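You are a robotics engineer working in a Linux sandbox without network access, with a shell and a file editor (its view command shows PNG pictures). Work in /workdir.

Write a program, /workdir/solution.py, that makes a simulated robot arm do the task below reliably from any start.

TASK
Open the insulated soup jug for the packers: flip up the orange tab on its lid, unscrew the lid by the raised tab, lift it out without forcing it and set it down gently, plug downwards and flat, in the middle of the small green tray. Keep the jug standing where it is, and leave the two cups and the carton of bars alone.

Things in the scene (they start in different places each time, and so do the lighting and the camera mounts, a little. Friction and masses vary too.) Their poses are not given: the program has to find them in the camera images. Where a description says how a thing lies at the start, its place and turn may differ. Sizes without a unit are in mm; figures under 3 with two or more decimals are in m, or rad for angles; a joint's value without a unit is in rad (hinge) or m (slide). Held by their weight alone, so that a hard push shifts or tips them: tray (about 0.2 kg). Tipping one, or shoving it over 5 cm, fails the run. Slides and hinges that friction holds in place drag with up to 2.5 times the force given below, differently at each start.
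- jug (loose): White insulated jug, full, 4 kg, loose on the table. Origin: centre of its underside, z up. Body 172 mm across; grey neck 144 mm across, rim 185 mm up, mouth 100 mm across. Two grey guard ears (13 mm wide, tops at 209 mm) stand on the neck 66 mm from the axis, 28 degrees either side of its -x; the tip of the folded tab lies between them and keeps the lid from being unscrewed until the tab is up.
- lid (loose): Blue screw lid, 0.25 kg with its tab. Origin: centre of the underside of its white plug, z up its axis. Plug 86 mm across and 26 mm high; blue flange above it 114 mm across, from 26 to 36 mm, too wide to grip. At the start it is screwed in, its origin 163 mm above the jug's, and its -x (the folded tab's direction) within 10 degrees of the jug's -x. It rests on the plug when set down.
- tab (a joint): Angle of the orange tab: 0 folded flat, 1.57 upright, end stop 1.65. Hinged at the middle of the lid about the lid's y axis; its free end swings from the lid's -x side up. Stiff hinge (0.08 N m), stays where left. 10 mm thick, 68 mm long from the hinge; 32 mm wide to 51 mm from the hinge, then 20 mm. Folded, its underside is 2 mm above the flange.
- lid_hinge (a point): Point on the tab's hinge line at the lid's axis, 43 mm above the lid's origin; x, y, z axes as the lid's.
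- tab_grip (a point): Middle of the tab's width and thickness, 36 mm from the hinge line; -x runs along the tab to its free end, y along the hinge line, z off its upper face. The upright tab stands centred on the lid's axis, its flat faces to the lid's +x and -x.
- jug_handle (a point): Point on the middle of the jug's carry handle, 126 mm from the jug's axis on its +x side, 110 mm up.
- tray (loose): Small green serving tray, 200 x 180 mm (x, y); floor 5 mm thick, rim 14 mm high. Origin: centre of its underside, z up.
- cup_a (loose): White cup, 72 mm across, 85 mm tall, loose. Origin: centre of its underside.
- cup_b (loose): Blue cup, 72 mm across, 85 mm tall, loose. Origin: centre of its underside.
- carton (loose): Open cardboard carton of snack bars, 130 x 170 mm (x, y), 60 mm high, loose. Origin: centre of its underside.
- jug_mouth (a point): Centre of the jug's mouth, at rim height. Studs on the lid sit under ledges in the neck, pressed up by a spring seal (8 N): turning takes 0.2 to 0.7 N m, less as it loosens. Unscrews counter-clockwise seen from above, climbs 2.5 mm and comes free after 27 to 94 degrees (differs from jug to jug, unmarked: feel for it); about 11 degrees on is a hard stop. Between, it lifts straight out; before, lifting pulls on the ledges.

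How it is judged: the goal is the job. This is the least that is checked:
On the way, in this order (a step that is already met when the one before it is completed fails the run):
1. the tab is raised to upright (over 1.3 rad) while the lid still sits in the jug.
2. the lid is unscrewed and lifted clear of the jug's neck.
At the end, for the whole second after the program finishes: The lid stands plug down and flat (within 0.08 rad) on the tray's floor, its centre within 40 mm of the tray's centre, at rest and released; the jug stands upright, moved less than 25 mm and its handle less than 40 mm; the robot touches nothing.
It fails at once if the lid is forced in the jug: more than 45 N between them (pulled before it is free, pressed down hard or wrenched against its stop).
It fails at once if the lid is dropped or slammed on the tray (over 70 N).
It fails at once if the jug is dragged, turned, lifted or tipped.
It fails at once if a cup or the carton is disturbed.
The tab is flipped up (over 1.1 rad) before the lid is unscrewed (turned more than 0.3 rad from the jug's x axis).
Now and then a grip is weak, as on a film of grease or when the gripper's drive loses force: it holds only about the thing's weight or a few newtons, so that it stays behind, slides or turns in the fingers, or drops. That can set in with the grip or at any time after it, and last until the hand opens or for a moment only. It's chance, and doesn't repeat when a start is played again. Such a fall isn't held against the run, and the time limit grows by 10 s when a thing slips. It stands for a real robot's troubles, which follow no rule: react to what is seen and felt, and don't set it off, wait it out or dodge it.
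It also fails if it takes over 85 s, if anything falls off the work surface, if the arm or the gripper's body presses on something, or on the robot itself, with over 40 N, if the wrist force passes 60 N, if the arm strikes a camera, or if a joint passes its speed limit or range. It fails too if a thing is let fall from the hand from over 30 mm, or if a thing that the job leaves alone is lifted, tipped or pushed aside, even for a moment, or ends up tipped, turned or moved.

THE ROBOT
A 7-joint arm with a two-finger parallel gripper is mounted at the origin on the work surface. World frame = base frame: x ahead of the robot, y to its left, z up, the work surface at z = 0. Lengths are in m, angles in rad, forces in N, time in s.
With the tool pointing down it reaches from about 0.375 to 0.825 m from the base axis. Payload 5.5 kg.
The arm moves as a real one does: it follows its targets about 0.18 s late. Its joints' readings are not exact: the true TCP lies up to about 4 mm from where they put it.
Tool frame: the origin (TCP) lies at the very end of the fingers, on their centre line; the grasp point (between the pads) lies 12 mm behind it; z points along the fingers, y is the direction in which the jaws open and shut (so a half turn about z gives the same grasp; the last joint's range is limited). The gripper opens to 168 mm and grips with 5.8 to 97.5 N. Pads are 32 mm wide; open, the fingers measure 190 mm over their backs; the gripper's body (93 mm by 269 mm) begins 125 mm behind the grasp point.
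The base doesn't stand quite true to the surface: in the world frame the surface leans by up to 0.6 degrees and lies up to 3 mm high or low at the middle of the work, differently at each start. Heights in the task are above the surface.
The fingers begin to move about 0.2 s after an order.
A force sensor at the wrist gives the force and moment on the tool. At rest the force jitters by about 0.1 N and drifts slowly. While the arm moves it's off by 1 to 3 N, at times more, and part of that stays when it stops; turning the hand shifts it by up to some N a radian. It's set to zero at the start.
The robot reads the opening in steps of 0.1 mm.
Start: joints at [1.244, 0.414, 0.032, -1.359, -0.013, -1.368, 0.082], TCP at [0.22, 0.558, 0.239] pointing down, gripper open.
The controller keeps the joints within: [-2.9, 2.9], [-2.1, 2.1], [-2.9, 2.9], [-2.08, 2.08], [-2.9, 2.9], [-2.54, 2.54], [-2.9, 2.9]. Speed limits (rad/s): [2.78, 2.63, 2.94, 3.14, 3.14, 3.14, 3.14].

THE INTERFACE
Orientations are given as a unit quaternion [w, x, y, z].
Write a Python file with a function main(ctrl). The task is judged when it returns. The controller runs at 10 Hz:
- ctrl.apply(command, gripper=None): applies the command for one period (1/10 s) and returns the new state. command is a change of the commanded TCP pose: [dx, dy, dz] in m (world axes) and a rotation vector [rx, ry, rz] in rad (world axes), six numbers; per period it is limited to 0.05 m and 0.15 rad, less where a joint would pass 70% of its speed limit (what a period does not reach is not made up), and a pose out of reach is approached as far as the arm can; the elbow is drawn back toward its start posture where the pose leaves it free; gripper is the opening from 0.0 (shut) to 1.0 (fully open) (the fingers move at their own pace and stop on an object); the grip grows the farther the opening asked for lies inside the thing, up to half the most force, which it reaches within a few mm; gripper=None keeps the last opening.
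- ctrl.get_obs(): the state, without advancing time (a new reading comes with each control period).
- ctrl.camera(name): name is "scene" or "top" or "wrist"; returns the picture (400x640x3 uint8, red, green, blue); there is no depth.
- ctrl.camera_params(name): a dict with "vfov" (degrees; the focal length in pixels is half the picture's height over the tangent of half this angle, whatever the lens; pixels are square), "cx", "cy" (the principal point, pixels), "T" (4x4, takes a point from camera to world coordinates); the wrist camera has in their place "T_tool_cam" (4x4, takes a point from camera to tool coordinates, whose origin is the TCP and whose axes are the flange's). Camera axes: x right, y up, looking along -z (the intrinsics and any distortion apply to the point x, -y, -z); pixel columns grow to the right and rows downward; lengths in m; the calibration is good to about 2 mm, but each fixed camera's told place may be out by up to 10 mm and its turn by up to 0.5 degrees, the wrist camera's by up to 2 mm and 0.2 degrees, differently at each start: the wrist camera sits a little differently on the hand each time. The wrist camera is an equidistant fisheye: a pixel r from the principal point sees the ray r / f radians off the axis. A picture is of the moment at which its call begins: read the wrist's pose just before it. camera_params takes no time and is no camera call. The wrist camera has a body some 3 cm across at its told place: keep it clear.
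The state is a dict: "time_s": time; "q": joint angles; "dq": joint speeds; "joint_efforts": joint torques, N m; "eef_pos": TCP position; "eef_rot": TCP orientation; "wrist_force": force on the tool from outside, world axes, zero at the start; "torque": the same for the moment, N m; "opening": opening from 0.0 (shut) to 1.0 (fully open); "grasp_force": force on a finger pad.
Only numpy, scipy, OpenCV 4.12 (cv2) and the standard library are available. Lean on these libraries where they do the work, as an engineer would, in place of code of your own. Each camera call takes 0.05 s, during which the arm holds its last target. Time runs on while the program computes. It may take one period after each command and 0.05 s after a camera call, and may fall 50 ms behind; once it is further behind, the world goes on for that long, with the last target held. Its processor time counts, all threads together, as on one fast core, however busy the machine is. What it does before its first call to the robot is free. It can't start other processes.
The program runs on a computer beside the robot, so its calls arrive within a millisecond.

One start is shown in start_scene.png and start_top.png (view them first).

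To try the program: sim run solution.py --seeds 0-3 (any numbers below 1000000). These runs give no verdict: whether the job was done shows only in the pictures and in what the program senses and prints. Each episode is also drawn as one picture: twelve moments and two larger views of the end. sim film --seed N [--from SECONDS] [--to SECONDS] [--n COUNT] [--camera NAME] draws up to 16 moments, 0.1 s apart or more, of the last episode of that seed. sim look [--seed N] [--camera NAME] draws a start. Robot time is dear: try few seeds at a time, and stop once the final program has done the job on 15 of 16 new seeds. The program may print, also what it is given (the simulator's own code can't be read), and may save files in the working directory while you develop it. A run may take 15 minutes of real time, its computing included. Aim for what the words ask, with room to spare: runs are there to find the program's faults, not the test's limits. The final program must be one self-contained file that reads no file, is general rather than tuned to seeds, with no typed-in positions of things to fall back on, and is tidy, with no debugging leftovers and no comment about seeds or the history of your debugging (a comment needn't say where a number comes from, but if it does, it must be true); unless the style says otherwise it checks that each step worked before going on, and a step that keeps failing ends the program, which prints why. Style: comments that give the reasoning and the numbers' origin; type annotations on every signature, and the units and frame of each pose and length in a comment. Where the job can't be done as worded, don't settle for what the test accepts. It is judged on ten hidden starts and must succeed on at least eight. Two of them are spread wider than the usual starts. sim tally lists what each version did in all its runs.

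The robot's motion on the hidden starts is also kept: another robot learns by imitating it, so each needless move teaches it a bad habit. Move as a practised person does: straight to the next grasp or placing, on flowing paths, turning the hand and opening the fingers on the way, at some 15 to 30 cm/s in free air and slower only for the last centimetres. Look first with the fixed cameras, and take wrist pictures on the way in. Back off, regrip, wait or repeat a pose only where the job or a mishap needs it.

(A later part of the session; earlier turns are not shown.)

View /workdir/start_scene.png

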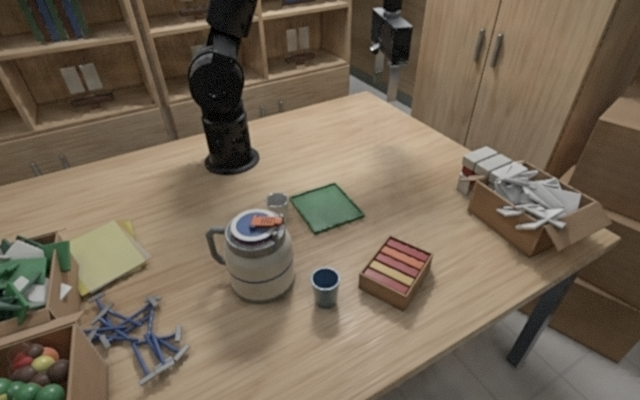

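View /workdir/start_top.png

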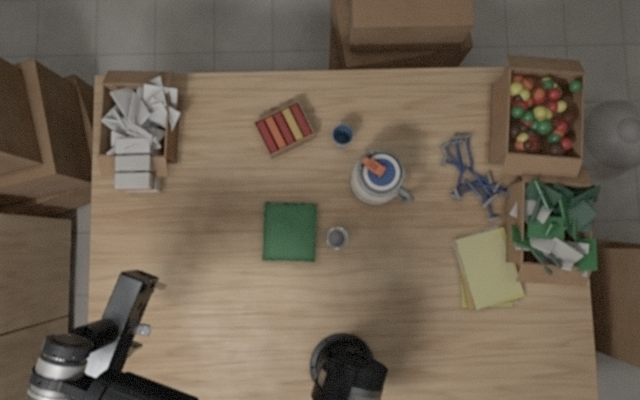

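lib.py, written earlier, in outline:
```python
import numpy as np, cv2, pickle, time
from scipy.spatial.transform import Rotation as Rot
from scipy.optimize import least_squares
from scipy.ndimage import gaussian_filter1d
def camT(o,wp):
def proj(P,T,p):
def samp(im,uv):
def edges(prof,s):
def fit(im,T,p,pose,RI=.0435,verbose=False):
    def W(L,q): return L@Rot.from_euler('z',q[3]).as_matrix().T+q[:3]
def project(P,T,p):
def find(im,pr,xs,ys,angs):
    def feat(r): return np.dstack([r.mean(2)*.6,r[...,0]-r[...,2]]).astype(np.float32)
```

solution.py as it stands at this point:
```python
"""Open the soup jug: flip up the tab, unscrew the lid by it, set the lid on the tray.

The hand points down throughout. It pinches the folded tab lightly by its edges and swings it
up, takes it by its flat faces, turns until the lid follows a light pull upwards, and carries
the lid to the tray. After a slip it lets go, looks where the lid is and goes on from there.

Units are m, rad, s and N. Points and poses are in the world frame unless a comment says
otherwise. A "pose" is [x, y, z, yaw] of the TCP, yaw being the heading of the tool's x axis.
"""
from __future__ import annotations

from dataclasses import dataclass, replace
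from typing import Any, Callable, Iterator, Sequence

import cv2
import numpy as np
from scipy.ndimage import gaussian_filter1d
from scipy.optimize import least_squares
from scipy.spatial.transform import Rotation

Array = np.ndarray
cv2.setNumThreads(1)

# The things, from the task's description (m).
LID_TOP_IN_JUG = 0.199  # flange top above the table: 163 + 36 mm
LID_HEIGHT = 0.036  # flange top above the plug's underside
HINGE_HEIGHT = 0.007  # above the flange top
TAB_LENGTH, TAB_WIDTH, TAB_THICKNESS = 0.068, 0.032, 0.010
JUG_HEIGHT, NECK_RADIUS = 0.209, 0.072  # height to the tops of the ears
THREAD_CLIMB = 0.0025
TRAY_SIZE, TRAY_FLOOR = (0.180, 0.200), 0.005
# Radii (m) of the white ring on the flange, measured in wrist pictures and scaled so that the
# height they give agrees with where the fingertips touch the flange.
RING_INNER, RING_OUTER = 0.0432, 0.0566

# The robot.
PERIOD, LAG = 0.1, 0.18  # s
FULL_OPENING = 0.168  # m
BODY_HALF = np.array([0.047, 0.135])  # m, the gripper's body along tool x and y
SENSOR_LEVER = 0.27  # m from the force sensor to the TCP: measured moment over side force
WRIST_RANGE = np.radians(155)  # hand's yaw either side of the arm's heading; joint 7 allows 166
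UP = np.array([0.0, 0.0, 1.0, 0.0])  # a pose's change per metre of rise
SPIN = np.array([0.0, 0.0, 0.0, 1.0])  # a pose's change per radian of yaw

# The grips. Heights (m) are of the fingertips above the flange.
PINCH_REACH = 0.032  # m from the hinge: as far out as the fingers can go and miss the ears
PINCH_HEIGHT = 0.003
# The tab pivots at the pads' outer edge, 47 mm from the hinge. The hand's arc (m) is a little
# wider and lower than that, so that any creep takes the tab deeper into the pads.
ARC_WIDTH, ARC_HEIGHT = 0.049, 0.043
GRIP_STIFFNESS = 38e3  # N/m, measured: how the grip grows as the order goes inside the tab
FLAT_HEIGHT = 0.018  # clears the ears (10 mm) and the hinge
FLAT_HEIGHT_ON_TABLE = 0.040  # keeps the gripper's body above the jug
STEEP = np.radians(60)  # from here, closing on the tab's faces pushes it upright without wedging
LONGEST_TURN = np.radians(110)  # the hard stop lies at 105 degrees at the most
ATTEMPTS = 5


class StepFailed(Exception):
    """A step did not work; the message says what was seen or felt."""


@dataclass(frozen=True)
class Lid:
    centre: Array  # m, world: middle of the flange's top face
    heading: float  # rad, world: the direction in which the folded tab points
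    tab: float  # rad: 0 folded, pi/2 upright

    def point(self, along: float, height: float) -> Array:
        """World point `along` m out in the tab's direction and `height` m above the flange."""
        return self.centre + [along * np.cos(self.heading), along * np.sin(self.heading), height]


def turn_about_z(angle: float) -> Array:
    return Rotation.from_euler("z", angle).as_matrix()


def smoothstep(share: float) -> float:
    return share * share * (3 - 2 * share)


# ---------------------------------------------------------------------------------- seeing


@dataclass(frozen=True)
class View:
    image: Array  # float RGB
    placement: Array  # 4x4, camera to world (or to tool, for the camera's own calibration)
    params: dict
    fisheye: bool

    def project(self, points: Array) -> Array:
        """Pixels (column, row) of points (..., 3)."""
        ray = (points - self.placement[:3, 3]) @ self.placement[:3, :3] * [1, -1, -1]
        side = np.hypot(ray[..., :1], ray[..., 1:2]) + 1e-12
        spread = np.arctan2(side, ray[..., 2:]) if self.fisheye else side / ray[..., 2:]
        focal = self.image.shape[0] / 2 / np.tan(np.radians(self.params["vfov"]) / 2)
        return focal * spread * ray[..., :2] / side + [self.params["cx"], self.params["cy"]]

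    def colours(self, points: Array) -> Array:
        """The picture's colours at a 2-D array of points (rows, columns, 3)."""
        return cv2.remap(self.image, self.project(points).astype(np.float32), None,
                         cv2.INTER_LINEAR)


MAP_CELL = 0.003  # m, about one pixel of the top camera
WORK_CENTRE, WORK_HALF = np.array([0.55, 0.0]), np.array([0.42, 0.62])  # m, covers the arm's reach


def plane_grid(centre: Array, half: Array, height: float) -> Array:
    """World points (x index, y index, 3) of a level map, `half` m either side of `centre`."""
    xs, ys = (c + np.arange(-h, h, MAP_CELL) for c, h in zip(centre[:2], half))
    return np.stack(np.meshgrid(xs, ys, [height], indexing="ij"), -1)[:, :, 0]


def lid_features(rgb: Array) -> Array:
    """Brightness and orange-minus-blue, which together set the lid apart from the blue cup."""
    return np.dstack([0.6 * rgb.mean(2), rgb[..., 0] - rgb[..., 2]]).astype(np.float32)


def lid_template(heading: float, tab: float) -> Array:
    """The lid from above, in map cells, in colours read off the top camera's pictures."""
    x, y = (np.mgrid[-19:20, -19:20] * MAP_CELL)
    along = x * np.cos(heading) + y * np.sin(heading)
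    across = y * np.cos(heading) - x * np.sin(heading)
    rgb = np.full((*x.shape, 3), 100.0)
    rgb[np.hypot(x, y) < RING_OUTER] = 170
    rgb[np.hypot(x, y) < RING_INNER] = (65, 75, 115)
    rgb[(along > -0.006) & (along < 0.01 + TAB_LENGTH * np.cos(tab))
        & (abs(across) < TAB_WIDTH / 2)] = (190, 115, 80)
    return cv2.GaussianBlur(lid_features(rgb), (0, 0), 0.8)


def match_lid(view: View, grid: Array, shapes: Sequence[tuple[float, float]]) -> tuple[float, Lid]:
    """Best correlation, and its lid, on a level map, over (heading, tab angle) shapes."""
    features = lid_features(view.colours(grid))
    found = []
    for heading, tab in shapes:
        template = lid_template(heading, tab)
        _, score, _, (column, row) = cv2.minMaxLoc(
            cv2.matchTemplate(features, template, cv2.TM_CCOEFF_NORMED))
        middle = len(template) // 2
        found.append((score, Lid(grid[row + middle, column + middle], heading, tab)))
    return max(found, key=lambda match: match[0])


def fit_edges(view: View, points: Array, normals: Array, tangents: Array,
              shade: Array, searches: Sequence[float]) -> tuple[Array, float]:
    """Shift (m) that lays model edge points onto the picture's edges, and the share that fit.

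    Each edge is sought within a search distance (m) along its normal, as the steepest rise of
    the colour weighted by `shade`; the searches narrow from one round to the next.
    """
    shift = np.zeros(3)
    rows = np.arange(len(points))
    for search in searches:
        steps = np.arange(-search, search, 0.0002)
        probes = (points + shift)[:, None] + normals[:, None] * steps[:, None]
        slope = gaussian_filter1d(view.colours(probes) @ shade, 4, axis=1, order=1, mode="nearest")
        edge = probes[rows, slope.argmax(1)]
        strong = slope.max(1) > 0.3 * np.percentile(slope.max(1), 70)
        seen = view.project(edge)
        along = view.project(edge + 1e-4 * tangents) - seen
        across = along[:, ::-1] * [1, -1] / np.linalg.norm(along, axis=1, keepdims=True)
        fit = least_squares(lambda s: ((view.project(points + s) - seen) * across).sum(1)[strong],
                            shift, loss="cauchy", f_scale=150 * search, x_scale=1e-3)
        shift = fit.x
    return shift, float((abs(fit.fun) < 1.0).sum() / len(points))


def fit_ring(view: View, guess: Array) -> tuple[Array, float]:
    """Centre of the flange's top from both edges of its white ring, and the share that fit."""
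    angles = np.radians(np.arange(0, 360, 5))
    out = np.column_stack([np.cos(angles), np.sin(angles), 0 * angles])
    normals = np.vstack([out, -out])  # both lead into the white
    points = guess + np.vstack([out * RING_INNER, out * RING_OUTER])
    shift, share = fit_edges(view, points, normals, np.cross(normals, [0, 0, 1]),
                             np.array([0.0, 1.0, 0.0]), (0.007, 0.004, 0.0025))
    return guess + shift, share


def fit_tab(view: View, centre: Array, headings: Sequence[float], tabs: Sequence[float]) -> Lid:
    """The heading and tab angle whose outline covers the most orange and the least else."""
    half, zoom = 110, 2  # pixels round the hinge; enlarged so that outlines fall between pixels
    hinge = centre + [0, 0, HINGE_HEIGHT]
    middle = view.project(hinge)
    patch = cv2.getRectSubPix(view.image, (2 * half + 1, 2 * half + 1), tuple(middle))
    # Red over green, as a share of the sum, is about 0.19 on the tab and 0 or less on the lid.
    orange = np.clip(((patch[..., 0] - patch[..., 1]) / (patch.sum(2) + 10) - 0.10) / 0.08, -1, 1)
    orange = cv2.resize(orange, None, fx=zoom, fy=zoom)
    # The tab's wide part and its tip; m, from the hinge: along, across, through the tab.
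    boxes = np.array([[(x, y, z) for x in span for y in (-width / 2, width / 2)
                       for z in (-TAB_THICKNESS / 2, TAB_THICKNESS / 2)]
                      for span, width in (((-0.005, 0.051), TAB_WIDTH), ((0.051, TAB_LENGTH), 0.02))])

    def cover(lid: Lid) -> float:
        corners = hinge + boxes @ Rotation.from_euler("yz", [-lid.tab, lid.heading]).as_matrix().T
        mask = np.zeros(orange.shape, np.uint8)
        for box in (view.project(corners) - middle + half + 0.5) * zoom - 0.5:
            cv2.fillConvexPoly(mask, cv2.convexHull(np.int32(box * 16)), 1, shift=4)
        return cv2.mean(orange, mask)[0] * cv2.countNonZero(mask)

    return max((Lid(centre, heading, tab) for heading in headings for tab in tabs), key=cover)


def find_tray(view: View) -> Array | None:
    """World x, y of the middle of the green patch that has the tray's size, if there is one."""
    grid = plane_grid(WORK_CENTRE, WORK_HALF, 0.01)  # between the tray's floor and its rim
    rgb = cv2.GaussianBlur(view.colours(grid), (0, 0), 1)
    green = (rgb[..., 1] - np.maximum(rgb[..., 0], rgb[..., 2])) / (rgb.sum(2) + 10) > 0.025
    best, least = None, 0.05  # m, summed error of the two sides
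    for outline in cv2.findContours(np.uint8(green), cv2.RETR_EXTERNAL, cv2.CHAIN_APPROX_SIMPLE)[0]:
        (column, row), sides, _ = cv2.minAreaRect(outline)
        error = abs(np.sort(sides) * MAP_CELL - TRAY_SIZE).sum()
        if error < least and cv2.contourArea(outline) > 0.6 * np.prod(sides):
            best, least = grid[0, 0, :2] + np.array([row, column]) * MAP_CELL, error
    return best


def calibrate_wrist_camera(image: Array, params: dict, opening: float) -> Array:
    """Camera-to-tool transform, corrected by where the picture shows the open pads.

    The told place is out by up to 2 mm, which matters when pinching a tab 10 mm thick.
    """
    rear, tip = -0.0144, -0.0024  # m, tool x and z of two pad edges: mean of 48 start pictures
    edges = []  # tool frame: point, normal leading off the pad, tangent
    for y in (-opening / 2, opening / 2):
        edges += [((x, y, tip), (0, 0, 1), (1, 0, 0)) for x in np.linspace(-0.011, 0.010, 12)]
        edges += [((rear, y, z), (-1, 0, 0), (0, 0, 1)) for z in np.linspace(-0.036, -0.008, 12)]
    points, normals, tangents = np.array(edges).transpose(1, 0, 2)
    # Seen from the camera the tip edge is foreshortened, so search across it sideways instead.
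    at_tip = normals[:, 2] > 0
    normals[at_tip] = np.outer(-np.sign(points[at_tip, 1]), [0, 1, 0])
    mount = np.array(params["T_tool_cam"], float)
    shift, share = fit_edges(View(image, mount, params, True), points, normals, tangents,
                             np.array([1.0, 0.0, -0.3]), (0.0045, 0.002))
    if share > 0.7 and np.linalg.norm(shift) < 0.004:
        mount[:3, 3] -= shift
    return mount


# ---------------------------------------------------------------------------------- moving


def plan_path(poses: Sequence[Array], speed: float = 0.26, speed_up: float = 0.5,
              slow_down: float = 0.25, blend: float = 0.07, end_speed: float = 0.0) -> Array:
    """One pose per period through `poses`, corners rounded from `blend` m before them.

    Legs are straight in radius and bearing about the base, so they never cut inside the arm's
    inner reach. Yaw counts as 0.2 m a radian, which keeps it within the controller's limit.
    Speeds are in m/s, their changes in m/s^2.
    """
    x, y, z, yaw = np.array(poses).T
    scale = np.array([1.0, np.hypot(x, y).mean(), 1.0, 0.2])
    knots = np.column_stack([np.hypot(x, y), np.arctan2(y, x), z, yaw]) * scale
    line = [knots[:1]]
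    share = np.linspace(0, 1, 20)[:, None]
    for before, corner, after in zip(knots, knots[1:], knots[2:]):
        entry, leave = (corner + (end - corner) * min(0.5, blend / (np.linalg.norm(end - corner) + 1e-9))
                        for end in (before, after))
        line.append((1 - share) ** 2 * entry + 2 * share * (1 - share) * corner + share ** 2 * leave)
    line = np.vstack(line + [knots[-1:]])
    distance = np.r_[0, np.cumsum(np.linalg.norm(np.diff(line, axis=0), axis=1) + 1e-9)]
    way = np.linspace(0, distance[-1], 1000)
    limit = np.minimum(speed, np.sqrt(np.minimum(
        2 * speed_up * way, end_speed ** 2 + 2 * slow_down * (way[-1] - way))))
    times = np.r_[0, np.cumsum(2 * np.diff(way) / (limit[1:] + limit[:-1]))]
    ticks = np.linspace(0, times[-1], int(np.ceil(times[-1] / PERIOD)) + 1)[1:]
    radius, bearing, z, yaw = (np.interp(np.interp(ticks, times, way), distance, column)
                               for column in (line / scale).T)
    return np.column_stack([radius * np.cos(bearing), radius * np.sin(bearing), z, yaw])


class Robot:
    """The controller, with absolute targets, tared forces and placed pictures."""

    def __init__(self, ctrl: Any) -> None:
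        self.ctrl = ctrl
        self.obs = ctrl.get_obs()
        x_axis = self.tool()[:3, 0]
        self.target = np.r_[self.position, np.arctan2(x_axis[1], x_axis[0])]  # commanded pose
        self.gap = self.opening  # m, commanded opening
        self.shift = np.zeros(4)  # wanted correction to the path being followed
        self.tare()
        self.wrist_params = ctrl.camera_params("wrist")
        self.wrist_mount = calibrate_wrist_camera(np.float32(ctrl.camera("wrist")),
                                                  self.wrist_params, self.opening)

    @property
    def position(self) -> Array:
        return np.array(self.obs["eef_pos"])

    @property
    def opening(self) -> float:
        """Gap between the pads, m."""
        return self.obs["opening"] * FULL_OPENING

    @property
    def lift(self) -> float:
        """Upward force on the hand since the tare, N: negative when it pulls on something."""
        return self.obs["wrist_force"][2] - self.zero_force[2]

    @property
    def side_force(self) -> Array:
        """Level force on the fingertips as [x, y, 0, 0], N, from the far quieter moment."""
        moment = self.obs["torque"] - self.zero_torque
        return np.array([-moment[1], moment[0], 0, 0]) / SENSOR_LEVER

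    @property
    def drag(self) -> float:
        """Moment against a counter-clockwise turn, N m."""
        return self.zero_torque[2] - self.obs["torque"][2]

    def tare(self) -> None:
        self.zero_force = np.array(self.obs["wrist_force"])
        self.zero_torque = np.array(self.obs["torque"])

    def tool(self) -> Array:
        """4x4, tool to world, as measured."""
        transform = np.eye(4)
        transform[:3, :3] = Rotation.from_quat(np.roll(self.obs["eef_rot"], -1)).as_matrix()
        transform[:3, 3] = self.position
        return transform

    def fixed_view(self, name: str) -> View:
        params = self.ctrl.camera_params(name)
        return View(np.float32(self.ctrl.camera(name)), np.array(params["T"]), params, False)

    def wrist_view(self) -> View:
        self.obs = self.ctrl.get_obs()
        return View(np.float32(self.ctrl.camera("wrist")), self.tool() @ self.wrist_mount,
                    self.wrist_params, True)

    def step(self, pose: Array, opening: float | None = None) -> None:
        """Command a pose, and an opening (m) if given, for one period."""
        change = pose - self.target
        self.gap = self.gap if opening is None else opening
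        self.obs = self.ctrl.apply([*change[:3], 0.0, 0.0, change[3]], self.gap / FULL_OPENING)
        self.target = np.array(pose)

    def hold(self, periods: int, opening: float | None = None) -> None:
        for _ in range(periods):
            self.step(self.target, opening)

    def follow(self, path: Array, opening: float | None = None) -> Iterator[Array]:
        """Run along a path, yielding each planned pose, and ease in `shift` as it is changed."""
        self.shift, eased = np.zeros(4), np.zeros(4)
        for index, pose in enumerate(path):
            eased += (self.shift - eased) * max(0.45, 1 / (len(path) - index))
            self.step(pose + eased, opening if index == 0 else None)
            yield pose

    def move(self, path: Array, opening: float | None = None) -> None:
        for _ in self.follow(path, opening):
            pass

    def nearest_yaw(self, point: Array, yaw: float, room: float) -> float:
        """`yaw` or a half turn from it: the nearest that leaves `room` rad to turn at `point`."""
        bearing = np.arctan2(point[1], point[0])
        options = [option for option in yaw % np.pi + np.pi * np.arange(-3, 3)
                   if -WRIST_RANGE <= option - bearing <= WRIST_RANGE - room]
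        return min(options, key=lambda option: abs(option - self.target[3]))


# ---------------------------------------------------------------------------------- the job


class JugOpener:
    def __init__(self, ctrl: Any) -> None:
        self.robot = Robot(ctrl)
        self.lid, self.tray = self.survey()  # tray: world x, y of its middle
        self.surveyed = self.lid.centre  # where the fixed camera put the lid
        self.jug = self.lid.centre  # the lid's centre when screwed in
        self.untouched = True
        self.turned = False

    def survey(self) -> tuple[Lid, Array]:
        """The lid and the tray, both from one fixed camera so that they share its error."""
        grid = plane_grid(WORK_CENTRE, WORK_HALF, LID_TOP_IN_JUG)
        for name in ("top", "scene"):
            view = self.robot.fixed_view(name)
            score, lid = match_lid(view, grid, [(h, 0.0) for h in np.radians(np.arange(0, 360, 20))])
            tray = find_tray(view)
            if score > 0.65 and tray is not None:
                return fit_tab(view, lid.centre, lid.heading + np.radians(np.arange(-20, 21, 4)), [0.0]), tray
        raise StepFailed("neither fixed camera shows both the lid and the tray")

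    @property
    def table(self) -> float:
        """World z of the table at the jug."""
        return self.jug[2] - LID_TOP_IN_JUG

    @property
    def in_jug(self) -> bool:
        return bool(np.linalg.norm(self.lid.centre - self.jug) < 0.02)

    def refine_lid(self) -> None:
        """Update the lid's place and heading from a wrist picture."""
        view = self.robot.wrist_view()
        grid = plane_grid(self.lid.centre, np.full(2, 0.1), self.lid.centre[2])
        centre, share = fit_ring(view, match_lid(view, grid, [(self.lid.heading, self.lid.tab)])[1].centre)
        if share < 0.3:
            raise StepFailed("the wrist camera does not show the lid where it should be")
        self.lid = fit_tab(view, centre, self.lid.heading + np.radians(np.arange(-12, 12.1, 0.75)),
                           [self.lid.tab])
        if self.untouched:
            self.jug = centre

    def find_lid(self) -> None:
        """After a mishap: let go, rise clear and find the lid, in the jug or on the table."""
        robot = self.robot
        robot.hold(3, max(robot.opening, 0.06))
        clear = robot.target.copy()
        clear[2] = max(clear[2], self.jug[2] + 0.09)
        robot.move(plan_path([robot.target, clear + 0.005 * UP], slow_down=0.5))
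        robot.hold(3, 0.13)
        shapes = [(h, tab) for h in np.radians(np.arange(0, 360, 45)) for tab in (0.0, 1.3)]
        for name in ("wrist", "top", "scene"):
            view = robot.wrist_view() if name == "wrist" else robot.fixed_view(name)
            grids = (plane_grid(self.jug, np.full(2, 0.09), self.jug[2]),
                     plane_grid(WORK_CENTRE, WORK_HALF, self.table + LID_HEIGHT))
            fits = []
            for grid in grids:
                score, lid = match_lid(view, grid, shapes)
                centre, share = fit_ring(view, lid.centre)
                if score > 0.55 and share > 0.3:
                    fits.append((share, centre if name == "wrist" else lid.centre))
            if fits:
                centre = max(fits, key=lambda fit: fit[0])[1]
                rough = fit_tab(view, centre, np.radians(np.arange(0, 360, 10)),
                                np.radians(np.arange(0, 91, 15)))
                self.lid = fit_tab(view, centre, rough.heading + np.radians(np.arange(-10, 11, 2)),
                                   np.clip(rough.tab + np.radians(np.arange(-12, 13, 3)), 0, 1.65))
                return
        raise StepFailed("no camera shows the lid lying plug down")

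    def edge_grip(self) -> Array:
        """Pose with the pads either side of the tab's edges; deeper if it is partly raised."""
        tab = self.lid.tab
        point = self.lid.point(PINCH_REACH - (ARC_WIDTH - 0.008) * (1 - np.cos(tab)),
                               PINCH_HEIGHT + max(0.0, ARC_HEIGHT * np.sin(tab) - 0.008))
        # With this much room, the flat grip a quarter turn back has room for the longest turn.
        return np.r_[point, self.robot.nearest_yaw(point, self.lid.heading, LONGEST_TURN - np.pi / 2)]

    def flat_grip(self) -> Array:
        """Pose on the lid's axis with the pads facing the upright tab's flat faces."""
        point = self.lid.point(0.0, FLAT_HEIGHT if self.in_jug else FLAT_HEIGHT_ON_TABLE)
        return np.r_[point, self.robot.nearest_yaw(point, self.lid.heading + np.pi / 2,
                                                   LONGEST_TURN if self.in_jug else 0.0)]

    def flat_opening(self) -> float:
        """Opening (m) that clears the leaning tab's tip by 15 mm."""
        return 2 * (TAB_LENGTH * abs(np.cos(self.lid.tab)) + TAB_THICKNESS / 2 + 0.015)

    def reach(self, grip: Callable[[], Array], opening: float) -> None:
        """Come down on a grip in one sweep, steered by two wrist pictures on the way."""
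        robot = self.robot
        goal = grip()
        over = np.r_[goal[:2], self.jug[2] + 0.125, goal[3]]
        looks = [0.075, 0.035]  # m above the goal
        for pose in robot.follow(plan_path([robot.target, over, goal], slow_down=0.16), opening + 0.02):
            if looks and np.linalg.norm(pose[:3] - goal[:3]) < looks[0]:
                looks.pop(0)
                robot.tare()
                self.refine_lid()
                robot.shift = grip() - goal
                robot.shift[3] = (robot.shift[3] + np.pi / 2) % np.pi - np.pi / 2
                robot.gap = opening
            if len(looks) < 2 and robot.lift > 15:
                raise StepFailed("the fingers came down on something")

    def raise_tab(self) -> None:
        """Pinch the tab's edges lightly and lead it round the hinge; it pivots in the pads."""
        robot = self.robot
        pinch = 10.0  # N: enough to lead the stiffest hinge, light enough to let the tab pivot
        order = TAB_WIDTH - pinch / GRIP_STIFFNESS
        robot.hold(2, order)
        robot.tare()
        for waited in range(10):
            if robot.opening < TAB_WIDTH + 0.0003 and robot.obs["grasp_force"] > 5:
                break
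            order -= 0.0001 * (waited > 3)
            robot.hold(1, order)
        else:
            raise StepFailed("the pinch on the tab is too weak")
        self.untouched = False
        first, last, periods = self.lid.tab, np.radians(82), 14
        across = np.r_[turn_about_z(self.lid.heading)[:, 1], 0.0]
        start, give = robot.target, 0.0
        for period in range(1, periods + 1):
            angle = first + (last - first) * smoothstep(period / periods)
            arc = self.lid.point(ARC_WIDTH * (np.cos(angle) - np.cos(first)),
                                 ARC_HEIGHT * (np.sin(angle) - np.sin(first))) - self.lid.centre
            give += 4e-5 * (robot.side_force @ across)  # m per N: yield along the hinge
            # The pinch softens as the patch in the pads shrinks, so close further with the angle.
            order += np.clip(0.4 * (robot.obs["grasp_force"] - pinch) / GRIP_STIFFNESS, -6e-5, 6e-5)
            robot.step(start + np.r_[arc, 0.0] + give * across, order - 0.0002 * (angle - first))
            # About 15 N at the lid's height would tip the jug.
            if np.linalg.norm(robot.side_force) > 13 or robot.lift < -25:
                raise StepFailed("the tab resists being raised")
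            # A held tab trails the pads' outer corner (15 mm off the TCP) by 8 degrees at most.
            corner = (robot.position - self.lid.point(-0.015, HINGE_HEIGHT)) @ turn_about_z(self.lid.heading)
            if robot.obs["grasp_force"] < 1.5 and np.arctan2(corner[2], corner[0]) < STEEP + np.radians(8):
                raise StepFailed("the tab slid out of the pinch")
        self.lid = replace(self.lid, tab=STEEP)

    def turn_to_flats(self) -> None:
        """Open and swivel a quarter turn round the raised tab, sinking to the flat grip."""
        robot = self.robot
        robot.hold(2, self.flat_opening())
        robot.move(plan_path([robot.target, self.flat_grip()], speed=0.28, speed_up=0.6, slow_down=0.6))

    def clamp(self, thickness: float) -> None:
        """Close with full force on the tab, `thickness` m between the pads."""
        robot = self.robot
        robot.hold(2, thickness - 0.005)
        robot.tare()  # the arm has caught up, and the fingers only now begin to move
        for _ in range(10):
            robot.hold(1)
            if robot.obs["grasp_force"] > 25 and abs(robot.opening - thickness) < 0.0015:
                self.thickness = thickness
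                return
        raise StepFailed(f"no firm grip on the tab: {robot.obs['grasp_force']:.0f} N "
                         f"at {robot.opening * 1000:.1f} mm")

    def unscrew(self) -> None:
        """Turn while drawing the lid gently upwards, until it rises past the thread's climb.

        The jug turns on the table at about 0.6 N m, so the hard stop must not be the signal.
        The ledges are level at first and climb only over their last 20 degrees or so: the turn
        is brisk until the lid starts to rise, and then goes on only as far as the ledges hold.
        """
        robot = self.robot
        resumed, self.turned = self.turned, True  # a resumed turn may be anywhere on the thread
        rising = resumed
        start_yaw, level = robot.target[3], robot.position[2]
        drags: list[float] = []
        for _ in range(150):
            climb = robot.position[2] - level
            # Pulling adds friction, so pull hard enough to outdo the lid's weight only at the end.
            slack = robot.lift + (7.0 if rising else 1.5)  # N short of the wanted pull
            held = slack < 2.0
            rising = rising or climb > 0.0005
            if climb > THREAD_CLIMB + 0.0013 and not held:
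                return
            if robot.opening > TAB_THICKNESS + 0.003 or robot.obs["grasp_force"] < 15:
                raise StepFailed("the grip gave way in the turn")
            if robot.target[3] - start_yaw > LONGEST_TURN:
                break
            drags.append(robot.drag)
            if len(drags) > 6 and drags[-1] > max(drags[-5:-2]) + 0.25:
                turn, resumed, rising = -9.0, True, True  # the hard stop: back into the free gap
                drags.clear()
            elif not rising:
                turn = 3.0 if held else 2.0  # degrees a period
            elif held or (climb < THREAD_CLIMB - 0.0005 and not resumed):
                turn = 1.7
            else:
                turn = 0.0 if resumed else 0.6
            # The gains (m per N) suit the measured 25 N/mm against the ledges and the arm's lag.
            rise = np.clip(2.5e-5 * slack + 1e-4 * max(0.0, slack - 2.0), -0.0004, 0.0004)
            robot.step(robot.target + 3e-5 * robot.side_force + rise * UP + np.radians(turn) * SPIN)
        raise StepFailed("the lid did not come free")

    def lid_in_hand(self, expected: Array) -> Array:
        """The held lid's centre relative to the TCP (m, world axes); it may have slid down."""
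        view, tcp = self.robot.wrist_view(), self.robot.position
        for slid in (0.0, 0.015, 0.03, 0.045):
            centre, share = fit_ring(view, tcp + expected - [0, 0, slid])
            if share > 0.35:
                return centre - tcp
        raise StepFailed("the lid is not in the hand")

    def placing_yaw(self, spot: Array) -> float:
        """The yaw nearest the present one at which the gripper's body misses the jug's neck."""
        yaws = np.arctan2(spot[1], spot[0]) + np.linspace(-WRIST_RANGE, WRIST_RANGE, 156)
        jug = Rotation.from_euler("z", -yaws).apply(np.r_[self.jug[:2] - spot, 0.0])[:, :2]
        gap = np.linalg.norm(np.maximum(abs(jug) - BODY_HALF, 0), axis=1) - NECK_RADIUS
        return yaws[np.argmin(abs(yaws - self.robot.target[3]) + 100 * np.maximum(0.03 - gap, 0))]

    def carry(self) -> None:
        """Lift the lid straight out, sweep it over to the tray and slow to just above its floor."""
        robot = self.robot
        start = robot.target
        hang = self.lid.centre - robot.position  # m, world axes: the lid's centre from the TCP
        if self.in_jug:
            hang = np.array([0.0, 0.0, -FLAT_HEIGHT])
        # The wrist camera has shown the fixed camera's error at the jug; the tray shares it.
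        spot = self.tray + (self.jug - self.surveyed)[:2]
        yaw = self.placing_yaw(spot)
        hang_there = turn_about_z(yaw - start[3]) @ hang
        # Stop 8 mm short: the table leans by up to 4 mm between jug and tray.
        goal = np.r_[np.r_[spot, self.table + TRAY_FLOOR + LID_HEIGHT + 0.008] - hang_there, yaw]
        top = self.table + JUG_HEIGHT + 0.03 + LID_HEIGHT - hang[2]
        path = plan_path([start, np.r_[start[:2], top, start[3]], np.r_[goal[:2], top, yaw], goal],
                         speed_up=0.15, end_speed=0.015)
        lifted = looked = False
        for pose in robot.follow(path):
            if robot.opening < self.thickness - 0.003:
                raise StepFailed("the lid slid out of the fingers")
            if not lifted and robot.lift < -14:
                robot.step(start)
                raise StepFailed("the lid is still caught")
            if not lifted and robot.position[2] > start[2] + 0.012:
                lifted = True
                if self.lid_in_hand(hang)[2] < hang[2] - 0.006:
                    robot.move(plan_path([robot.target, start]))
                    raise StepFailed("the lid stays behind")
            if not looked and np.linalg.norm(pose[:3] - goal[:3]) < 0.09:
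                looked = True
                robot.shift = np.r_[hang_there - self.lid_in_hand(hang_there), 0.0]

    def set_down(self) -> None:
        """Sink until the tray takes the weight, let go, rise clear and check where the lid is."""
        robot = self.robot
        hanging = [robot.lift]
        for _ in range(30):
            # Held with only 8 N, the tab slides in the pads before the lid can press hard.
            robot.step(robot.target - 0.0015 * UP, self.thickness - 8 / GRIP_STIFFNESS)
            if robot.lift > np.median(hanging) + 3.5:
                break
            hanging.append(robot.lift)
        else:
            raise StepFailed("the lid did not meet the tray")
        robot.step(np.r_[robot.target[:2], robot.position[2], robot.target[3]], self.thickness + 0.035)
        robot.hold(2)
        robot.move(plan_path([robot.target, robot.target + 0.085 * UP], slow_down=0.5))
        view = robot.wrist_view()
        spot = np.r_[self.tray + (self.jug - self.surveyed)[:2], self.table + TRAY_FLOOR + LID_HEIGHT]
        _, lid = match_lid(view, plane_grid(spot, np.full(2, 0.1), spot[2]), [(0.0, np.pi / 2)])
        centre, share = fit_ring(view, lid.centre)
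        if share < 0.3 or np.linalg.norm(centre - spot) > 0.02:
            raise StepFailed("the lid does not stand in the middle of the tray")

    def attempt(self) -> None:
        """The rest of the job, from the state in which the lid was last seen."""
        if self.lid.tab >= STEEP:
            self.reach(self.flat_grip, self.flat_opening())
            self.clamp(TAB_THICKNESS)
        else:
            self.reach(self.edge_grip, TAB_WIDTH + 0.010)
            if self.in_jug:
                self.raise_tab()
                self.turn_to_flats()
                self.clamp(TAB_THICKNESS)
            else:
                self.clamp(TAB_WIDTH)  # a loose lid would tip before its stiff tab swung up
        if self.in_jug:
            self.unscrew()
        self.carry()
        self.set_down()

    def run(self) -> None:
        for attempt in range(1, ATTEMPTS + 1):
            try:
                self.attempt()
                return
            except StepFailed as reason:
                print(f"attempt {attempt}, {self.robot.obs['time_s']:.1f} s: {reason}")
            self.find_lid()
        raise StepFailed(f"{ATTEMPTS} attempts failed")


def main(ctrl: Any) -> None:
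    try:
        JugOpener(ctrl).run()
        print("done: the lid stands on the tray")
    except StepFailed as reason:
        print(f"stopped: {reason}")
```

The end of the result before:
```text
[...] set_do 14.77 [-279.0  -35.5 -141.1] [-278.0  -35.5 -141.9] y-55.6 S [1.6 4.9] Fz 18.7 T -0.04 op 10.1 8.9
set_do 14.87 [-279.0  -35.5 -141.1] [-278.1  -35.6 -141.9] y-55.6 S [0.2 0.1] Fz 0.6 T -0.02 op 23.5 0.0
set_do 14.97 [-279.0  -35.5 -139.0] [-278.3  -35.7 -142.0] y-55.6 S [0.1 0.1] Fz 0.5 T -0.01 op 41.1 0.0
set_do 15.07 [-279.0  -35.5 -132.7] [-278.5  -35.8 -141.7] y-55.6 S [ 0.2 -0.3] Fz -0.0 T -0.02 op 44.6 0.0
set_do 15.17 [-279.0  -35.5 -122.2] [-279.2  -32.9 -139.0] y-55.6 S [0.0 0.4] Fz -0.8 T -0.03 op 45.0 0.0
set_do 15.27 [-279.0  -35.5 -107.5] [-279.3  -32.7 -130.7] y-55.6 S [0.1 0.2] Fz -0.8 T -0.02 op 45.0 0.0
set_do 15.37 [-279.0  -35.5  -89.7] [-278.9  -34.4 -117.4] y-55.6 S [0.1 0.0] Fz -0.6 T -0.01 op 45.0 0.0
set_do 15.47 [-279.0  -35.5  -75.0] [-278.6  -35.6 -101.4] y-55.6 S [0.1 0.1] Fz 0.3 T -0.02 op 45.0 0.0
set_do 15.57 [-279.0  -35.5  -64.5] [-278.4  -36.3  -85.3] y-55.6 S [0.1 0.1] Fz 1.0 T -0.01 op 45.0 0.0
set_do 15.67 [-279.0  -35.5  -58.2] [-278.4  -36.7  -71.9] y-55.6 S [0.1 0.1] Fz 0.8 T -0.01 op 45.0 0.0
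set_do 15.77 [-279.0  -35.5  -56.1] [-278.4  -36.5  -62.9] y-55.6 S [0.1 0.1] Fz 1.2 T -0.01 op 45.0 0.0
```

```bash
cd /workdir; python3 - <<'E'
s=open('solution.py').read()
a='''        over = np.r_[goal[:2], self.jug[2] + 0.125, goal[3]]
'''
b='''        # The arm's reach falls off with height (measured: 0.775 m at z = 0.33 m).
        height = self.jug[2] + 0.125 - min(0.045, 1.2 * max(0.0, np.hypot(*goal[:2]) - 0.74))
        over = np.r_[goal[:2], height, goal[3]]
'''
assert a in s
open('solution.py','w').write(s.replace(a,b))
E
cat > summ.py <<'E'
import pickle,glob,sys,numpy as np,cv2
from solution import *
import lib
np.set_printoptions(precision=1,suppress=True,linewidth=200)
T=[]
for f in sorted(glob.glob('d/r_*'))[-int(sys.argv[1]):]:
    D=pickle.load(open(f,'rb'));L=D['log'];out=''
    def ph(n): return [l for l in L if l[0]==n]
    for n in ('reach','raise_tab','clamp','unscrew','set_down'):
        P=ph(n)
        if n=='reach':P=P[-6:]
        if not P: continue
        M=np.array([l[2]['torque']-l[4] for l in P]);F=np.array([l[2]['wrist_force'][2]-l[3][2] for l in P])
        out+=' %s S%.0f z%.0f/%.0f'%(n[:3],np.hypot(M[:,0],M[:,1]).max()/.27,F.min(),F.max())
        if n=='raise_tab': out+=' g%.0f'%P[-1][2]['grasp_force']
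        if n=='unscrew': out+=' T%.2f Tend%.2f turn%.0f'%((-M[:,2]).max(),(-M[-6:,2]).max(),np.degrees(P[-1][1][3]-P[0][1][3]))
        if n=='set_down': out+=' n%d'%sum(l[8]*168<20 for l in P)
    w=[p for p in D['pics'] if p[2]=='wrist'][-1]
    v=View(np.float32(w[1]),lib.camT(w[3],{'T_tool_cam':D['mount']}),D['wp'],True)
    g=plane_grid(D['spot'],np.full(2,.16),D['jug'][2]-.199+.012);c=v.colours(g)
    gr=np.uint8((c[...,1]-np.maximum(c[...,0],c[...,2]))/(c.sum(2)+10)>.025)
    try:
        cs=[k for k in cv2.findContours(gr,0,2)[0] if len(k)>8];(a,b),sd,_=cv2.minAreaRect(np.vstack(cs));tr=g[0,0,:2]+np.array([b,a])*.003
        lc,_=fit_ring(v,np.r_[D['spot'],D['jug'][2]-.158]);out+=' off%s %s'%((lc[:2]-tr)*1e3,np.array(sd)*3)
    except Exception as e: out+=' ?'
    print(out,'q7 %.1f'%max(abs(l[2]['q'][6]) for l in L))
    tops=[p[1] for p in D['pics'] if p[2]=='top'];T.append(np.hstack([cv2.absdiff(tops[0],tops[-1])[60:330,180:480]*2,w[1][40:310,170:470]]))
while len(T)%3:T.append(T[0]*0)
cv2.imwrite('d/m.png',np.vstack([np.hstack(T[i:i+3]) for i in range(0,len(T),3)])[...,::-1])
E
cat solution.py wrap.py > dev.py; sim run dev.py --seeds 7-12 | grep -v drawn; python3 summ.py 6
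```

View /workdir/d/m.png

```text
seed 7: ran (20.62 s, 0.17 s of it while the program computed)
  peaks (forces smoothed over 0.04 s; joint_speed as a share of its limit): {'wrist_N': 17.04, 'joint_speed': 0.42}
  printed:
    done: the lid stands on the tray
    jug [ 0.389  -0.2646  0.1977] surv [ 0.394 -0.266  0.199] tray [0.4582 0.1721]
seed 8: ran (17.91 s, 0.16 s of it while the program computed)
  peaks (forces smoothed over 0.04 s; joint_speed as a share of its limit): {'wrist_N': 17.48, 'joint_speed': 0.42}
  printed:
    done: the lid stands on the tray
    jug [0.4831 0.1905 0.1985] surv [0.481 0.19  0.199] tray [ 0.6043 -0.0844]
seed 9: ran (19.72 s, 0.17 s of it while the program computed)
  peaks (forces smoothed over 0.04 s; joint_speed as a share of its limit): {'wrist_N': 16.65, 'joint_speed': 0.43}
  printed:
    done: the lid stands on the tray
    jug [ 0.5447 -0.103   0.1987] surv [ 0.556 -0.095  0.199] tray [0.4551 0.0988]
seed 10: ran (19.62 s, 0.17 s of it while the program computed)
  peaks (forces smoothed over 0.04 s; joint_speed as a share of its limit): {'wrist_N': 17.12, 'joint_speed': 0.42}
  printed:
    done: the lid stands on the tray
    jug [0.6511 0.2047 0.1997] surv [0.649 0.211 0.199] tray [ 0.4913 -0.1656]
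seed 11: ran (17.31 s, 0.16 s of it while the program computed)
  peaks (forces smoothed over 0.04 s; joint_speed as a share of its limit): {'wrist_N': 15.43, 'joint_speed': 0.43}
  printed:
    done: the lid stands on the tray
    jug [0.3939 0.2864 0.1937] surv [0.376 0.286 0.199] tray [ 0.3964 -0.1367]
seed 12: ran (20.69 s, 0.14 s of it while the program computed)
  peaks (forces smoothed over 0.04 s; joint_speed as a share of its limit): {'wrist_N': 15.76, 'joint_speed': 0.43}
  printed:
    done: the lid stands on the tray
    jug [ 0.5339 -0.2204  0.2016] surv [ 0.535 -0.209  0.199] tray [0.4244 0.2853]
6 run
 rea S0 z-1/1 rai S7 z-12/5 g11 cla S7 z-5/0 uns S4 z-5/3 T0.25 Tend0.05 turn76 set S4 z-3/17 n8 off[-0.9 11.9] [201.3 201.5] q7 1.2
 rea S0 z-1/-0 rai S5 z-10/0 g8 cla S3 z-1/0 uns S3 z-3/3 T0.21 Tend0.01 turn64 set S2 z-3/17 n7 off[-6.  -0.2] [203.8 182.7] q7 1.1
 rea S0 z-2/-0 rai S5 z-9/4 g9 cla S4 z-5/1 uns S2 z-6/3 T0.25 Tend0.00 turn54 set S7 z-4/17 n7 off[3.5 5.2] [194.  201.8] q7 1.4
 rea S0 z-0/1 rai S5 z-12/5 g4 cla S4 z-3/2 uns S2 z-3/4 T0.20 Tend0.03 turn87 set S4 z-3/17 n8 off[-3.4 -1.5] [200.7 181.4] q7 1.8
 rea S0 z-1/-0 rai S6 z-10/3 g5 cla S6 z-6/2 uns S8 z-10/3 T0.33 Tend0.10 turn50 set S3 z-3/16 n6 off[-30.1  20.9] [211.6 275.7] q7 2.0
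 rea S0 z-0/1 rai S5 z-10/5 g6 cla S3 z-3/1 uns S4 z-3/3 T0.19 Tend0.07 turn56 set S4 z-4/15 n11 off[-0.5  3.6] [188.5 199.6] q7 1.8
```

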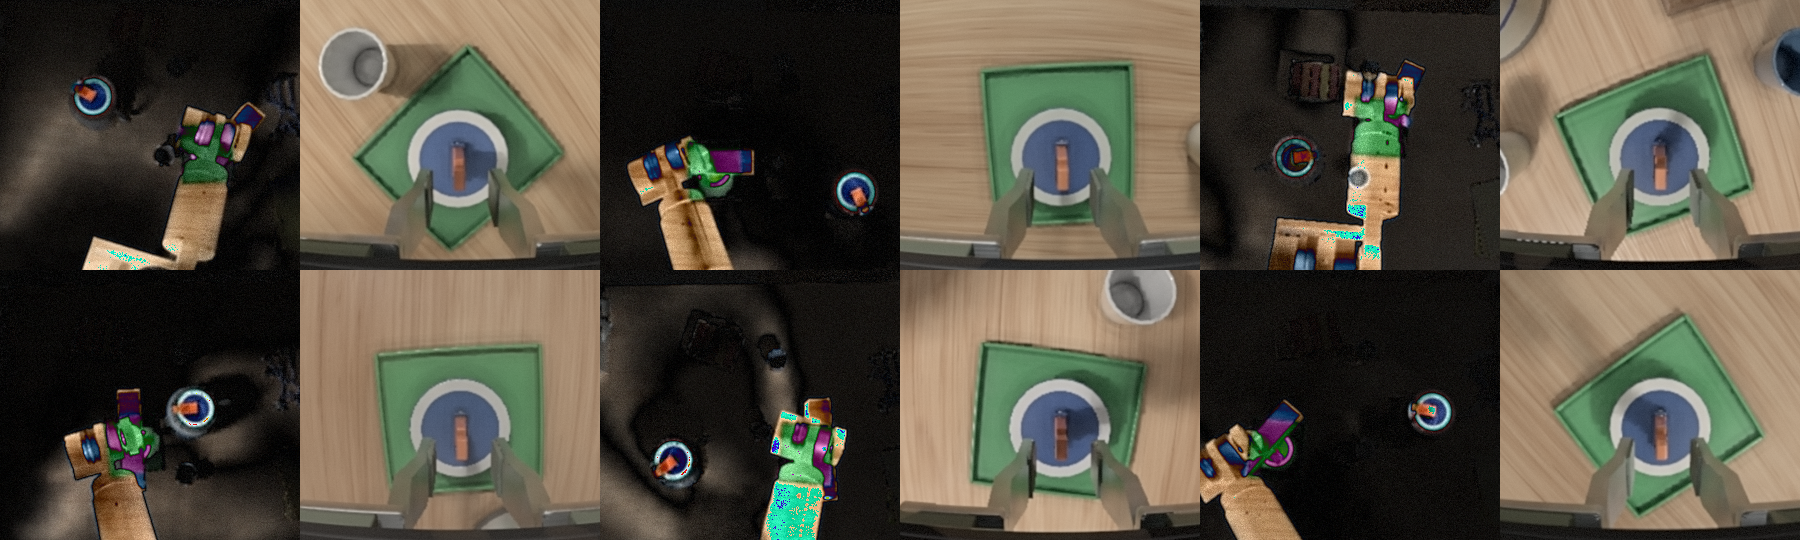

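```bash
cd /workdir; python3 - <<'E'
s=open('solution.py').read()
def R(a,b):
    global s
    assert s.count(a)==1,a
    s=s.replace(a,b)
def B(a,z,b):
    global s
    i=s.index(a);j=s.index(z,i);s=s[:i]+b+s[j:]
R("PERIOD, LAG = 0.1, 0.18  # s","PERIOD = 0.1  # s")
R('''    """Centre of the flange's top from both edges of its white ring, and the share that fit."""''',
'''    """Centre of the flange's top from both edges of its white ring, and the share that shows."""''')
R('''    return guess + shift, share
''','''    # Any round edges would fit: the lid's also have blue inside them and white between them.
    disc, ring = view.colours(guess + shift + np.stack([out * (RING_INNER + d) for d in (-0.005, 0.006)]))
    blueness = [(rgb[:, 2] - rgb[:, 0]) / (rgb.sum(1) + 10) for rgb in (disc, ring)]
    coloured = (blueness[0] > blueness[1] + 0.04) & (ring[:, 0] > 1.2 * disc[:, 0])
    return guess + shift, min(share, float(coloured.mean()))
''')
B("    def refine_lid","    def refine_lid",'''    @property
    def spot(self) -> Array:
        """World point at which the lid's centre is to end up."""
        # The wrist camera has shown the fixed camera's error at the jug; the tray shares it.
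        return np.r_[self.tray + (self.jug - self.surveyed)[:2], self.table + TRAY_FLOOR + LID_HEIGHT]

    @property
    def placed(self) -> bool:
        off = self.lid.centre - self.spot
        return bool(np.hypot(*off[:2]) < 0.02 and abs(off[2]) < 0.012)

''')
B("    def find_lid","    def edge_grip",'''    def search(self, view: View) -> Array | None:
        """The lid's centre if the view shows it plug down, in the jug or about table height."""
        shapes = [(h, tab) for h in np.radians(np.arange(0, 360, 45)) for tab in (0.0, 1.3)]
        for grid in (plane_grid(self.jug, np.full(2, 0.12), self.jug[2]),
                     plane_grid(WORK_CENTRE, WORK_HALF, self.spot[2])):
            centre, share = fit_ring(view, match_lid(view, grid, shapes)[1].centre)
            if share > ENOUGH_RING:
                return centre
        return None

    def find_lid(self) -> None:
        """After a mishap: let go, rise clear, and see where the lid is and how its tab stands."""
        robot = self.robot
        robot.hold(3, max(robot.opening, 0.05))
        clear = robot.target.copy()
        clear[2] = max(clear[2] + 0.005, self.jug[2] + 0.085)  # above the upright tab
        robot.move(plan_path([robot.target, clear], slow_down=0.5))
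        robot.hold(4, 0.13)  # the fingers' shiny inner faces would pass for more tab
        view = robot.wrist_view()
        centre = self.search(view)
        for name in ("top", "scene"):
            if centre is None and (far := self.search(robot.fixed_view(name))) is not None:
                yaw = robot.nearest_yaw(far, clear[3], 0.0)
                robot.move(plan_path([robot.target, np.r_[far[:2], clear[2], yaw]]))
                view = robot.wrist_view()
                centre = self.search(view)
        if centre is None:
            raise StepFailed("no camera shows the lid lying plug down")
        rough = fit_tab(view, centre, np.radians(np.arange(0, 360, 10)), np.radians(np.arange(0, 91, 15)))
        self.lid = fit_tab(view, centre, rough.heading + np.radians(np.arange(-10, 11, 2)),
                           np.clip(rough.tab + np.radians(np.arange(-12, 13, 3)), 0, 1.65))

''')
R("        if share < 0.3:\n            raise StepFailed(\"the wrist","        if share < ENOUGH_RING:\n            raise StepFailed(\"the wrist")
R("if share > 0.35:","if share > ENOUGH_RING:")
R("MAP_CELL = 0.003","ENOUGH_RING = 0.3  # share of the lid's ring that must show; the fingers hide up to half\nMAP_CELL = 0.003")
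R("        start, give = robot.target, 0.0\n","        start, give, reached = robot.target, 0.0, first\n")
B('''            if robot.obs["grasp_force"] < 1.5 and''',"    def turn_to_flats",'''            if robot.obs["grasp_force"] > 1.5:
                reached = np.arctan2(corner[2], corner[0]) - np.radians(8)
            elif reached < STEEP:
                raise StepFailed("the tab slid out of the pinch")
        self.lid = replace(self.lid, tab=reached)

''')
R('''        drags: list[float] = []
''','''        drags: list[float] = []
        turn, held_at = 0.0, THREAD_CLIMB
''')
R('''            if climb > THREAD_CLIMB + 0.0013 and not held:
''','''            if held:
                held_at = max(THREAD_CLIMB, climb)  # more than the thread's if the grip crept
            elif climb > held_at + 0.0013:
''')
R('''            drags.append(robot.drag)
''','''            if turn > 0:
                drags.append(robot.drag)
''')
R("-9.0, True, True","-8.0, True, True")
B("        # The wrist camera has shown the fixed camera's error at the jug; the tray shares it.\n        spot =","        hang_there =","        yaw = self.placing_yaw(self.spot[:2])\n")
R("goal = np.r_[np.r_[spot, self.table + TRAY_FLOOR + LID_HEIGHT + 0.008] - hang_there, yaw]","goal = np.r_[self.spot - hang_there, yaw] + 0.008 * UP")
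B("        for pose in robot.follow(path):","            if not looked and",'''        # Until the lid is seen to follow, a 13 N grip slides before it could force lid or jug.
        for pose in robot.follow(path, self.squeeze(13)):
            if robot.opening < self.thickness - 0.003 or robot.obs["grasp_force"] < 0.2:
                raise StepFailed("the lid slid out of the fingers")
            if not lifted and robot.lift < -14:
                robot.step(start)
                raise StepFailed("the lid is still caught")
            if not lifted and robot.position[2] > start[2] + 0.012:
                lifted = True
                slid = hang[2] - self.lid_in_hand(hang)[2]
                if slid > 0.006:
                    robot.move(plan_path([robot.target, start + slid * UP]))
                    raise StepFailed("the lid stays behind")
                robot.gap = self.thickness - FULL_SQUEEZE
''')
R("    def lid_in_hand",'''    def squeeze(self, force: float) -> float:
        """The opening (m) to order for a grip of `force` N on the held tab."""
        return self.thickness - force / GRIP_STIFFNESS

    def lid_in_hand''')
R("self.thickness - 8 / GRIP_STIFFNESS","self.squeeze(7)");R("Held with only 8 N","Held with only 7 N")
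R("robot.hold(2, thickness - 0.005)","robot.hold(2, thickness - FULL_SQUEEZE)")
R("FLAT_HEIGHT = 0.018","FULL_SQUEEZE = 0.005  # m inside the tab: gives the full 48 N\nFLAT_HEIGHT = 0.018")
R("        self.turned = False\n","        self.turned = False\n        self.thickness = TAB_THICKNESS  # m, of the tab between the pads\n")
B("        spot = np.r_[self.tray + (self.jug - self.surveyed)[:2], self.table + TRAY_FLOOR + LID_HEIGHT]\n        _, lid","    def attempt",'''        grid = plane_grid(self.spot, np.full(2, 0.1), self.spot[2])
        centre, share = fit_ring(view, match_lid(view, grid, [(0.0, np.pi / 2)])[1].centre)
        self.lid = replace(self.lid, centre=centre)
        if share < ENOUGH_RING or not self.placed:
            raise StepFailed("the lid does not stand in the middle of the tray")

''')
R('''            self.find_lid()
''','''            self.find_lid()
            if self.placed:
                return
''')
open('solution.py','w').write(s)
E
cat > t8.py <<'E'
from solution import *
import pickle,glob,lib
for f in sorted(glob.glob('d/r_*'))[-7:]:
    D=pickle.load(open(f,'rb'));o=[]
    for w,im,n,ob in D['pics']:
        if n=='wrist' and w:
            v=View(np.float32(im),lib.camT(ob,{'T_tool_cam':D['mount']}),D['wp'],True)
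            g=D['jug'] if w=='refine_lid' else ob['eef_pos']-[0,0,.018] if w=='lid_in_hand' else np.r_[D['spot'],D['jug'][2]-.158]
            c,sh=fit_ring(v,g);bad=[fit_ring(v,g+d)[1] for d in ([0,0,.03],[.025,0,0],[0,0,-.06])]
            o.append('%s %.2f dz%.1f bad%s'%(w[:3],sh,(c-g)[2]*1e3,np.round(bad,1)))
    print(*o)
E
python3 t8.py
mk(){ cat solution.py wrap.py > $1; cat >> $1; }
mk fa.py <<'E'
def FAULT(s,w,n,g):
    if w=='raise_tab' and 11<=n and 'find_lid' not in s.t0: return .0335/.168
    if w=='unscrew' and 9<=n<=11: return .016/.168
    return g
E
mk fb.py <<'E'
def FAULT(s,w,n,g):
    if w=='raise_tab' and 6<=n and 'find_lid' not in s.t0: return .0335/.168
    if w=='carry' and n<=9 and g<.1: return .01003/.168
    return g
E
mk fc.py <<'E'
_c=JugOpener.carry;_n=[0]
def _carry(self):
    _n[0]+=1
    if _n[0]==1:
        t=self.tray.copy();self.tray=t+[-.02,-.17];_c(self);self.set_down();self.tray=t;raise StepFailed('test: left on table')
    _c(self)
JugOpener.carry=_carry
E
sim run fa.py --seeds 1| grep -v drawn; sim run fb.py --seeds 2| grep -v drawn; sim run fc.py --seeds 10| grep -v drawn; python3 summ.py 3
```

```text
__i 0.00 dz3.9 bad[0. 0. 0.] ref 0.67 dz0.6 bad[0.3 0.2 0.2] ref 0.44 dz-0.1 bad[0.2 0.1 0.3] lid 0.68 dz0.2 bad[0.7 0.2 0.7] lid 0.63 dz-1.3 bad[0.6 0.2 0.6] set 0.83 dz-0.9 bad[0.8 0.2 0.8]
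__i 0.00 dz-14.6 bad[0.1 0.  0. ] ref 0.68 dz0.4 bad[0.3 0.2 0.2] ref 0.55 dz-0.1 bad[0.2 0.2 0.2] lid 0.68 dz0.5 bad[0.7 0.2 0.7] lid 0.60 dz-0.4 bad[0.6 0.2 0.6] set 0.84 dz0.8 bad[0.8 0.1 0.8]
__i 0.00 dz18.8 bad[0. 0. 0.] ref 0.85 dz0.3 bad[0.8 0.2 0.3] ref 0.85 dz0.0 bad[0.8 0.2 0.3] lid 0.68 dz-1.3 bad[0.7 0.2 0.7] lid 0.57 dz-2.3 bad[0.6 0.1 0.6] set 0.84 dz2.3 bad[0.8 0.3 0.8]
__i 0.00 dz-8.1 bad[0. 0. 0.] ref 0.83 dz0.4 bad[0.8 0.3 0.3] ref 0.81 dz0.1 bad[0.8 0.3 0.3] lid 0.60 dz-0.5 bad[0.6 0.2 0.7] lid 0.42 dz2.1 bad[0.4 0.2 0.5] set 0.85 dz-0.4 bad[0.8 0.2 0.8]
__i 0.00 dz9.9 bad[0. 0. 0.] ref 0.57 dz-0.4 bad[0.2 0.1 0.2] ref 0.43 dz-0.0 bad[0.1 0.1 0. ] lid 0.68 dz-0.6 bad[0.7 0.2 0.7] lid 0.60 dz-1.2 bad[0.6 0.1 0.6] set 0.81 dz0.5 bad[0.8 0.1 0.8]
__i 0.03 dz-39.6 bad[0.2 0.  0. ] ref 0.67 dz0.6 bad[0.2 0.3 0.2] ref 0.54 dz0.1 bad[0.1 0.2 0.2] lid 0.68 dz1.8 bad[0.7 0.2 0.7] lid 0.53 dz1.6 bad[0.5 0.1 0.5] set 0.82 dz3.6 bad[0.8 0.1 0.8]
__i 0.00 dz-0.2 bad[0. 0. 0.] ref 0.64 dz2.4 bad[0.1 0.1 0.2] ref 0.47 dz-0.0 bad[0.1 0.1 0.1] lid 0.62 dz-0.7 bad[0.7 0.2 0.7] lid 0.65 dz-2.3 bad[0.6 0.1 0.6] set 0.82 dz-3.3 bad[0.8 0.1 0.8]
seed 1: ran (34.81 s, 0.16 s of it while the program computed)
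  peaks (forces smoothed over 0.04 s; joint_speed as a share of its limit): {'wrist_N': 39.7, 'joint_speed': 0.42}
  printed:
    attempt 1, 6.4 s: the tab slid out of the pinch
    attempt 2, 14.9 s: the grip gave way in the turn
    done: the lid stands on the tray
    jug [ 0.5367 -0.1325  0.1991] surv [ 0.529 -0.113  0.199] tray [0.613 0.115]
1 run
seed 2: ran (29.15 s, 0.15 s of it while the program computed)
  peaks (forces smoothed over 0.04 s; joint_speed as a share of its limit): {'wrist_N': 13.93, 'joint_speed': 0.43}
  printed:
    attempt 1, 4.5 s: the tab slid out of the pinch
    attempt 2, 16.4 s: the lid stays behind
    done: the lid stands on the tray
    jug [0.4807 0.186  0.1993] surv [0.49  0.193 0.199] tray [ 0.6265 -0.1988]
1 run
seed 10: ran (31.2 s, 0.35 s of it while the program computed)
  peaks (forces smoothed over 0.04 s; joint_speed as a share of its limit): {'wrist_N': 16.5, 'joint_speed': 0.42}
  printed:
    attempt 1, 19.4 s: test: left on table
    done: the lid stands on the tray
    jug [0.6511 0.2047 0.1997] surv [0.649 0.211 0.199] tray [ 0.4913 -0.1656]
1 run
 rea S0 z1/2 rai S7 z-18/6 g11 cla S2 z-4/2 uns S8 z-40/7 T0.49 Tend0.03 turn112 set S4 z-2/16 n10 off[-2.   1.5] [179.  198.2] q7 2.1
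 rea S0 z-1/0 rai S6 z-9/5 g8 cla S6 z-3/2 uns S8 z-3/3 T0.22 Tend0.00 turn75 set S4 z-3/14 n11 off[ 5.7 -3. ] [179.6 207.4] q7 2.0
 rea S0 z-1/0 rai S7 z-12/5 g11 cla S7 z-10/2 uns S4 z-12/3 T0.38 Tend0.02 turn80 set S5 z-3/16 n21 off[-1.1  6.2] [201.2 189.9] q7 1.5
```

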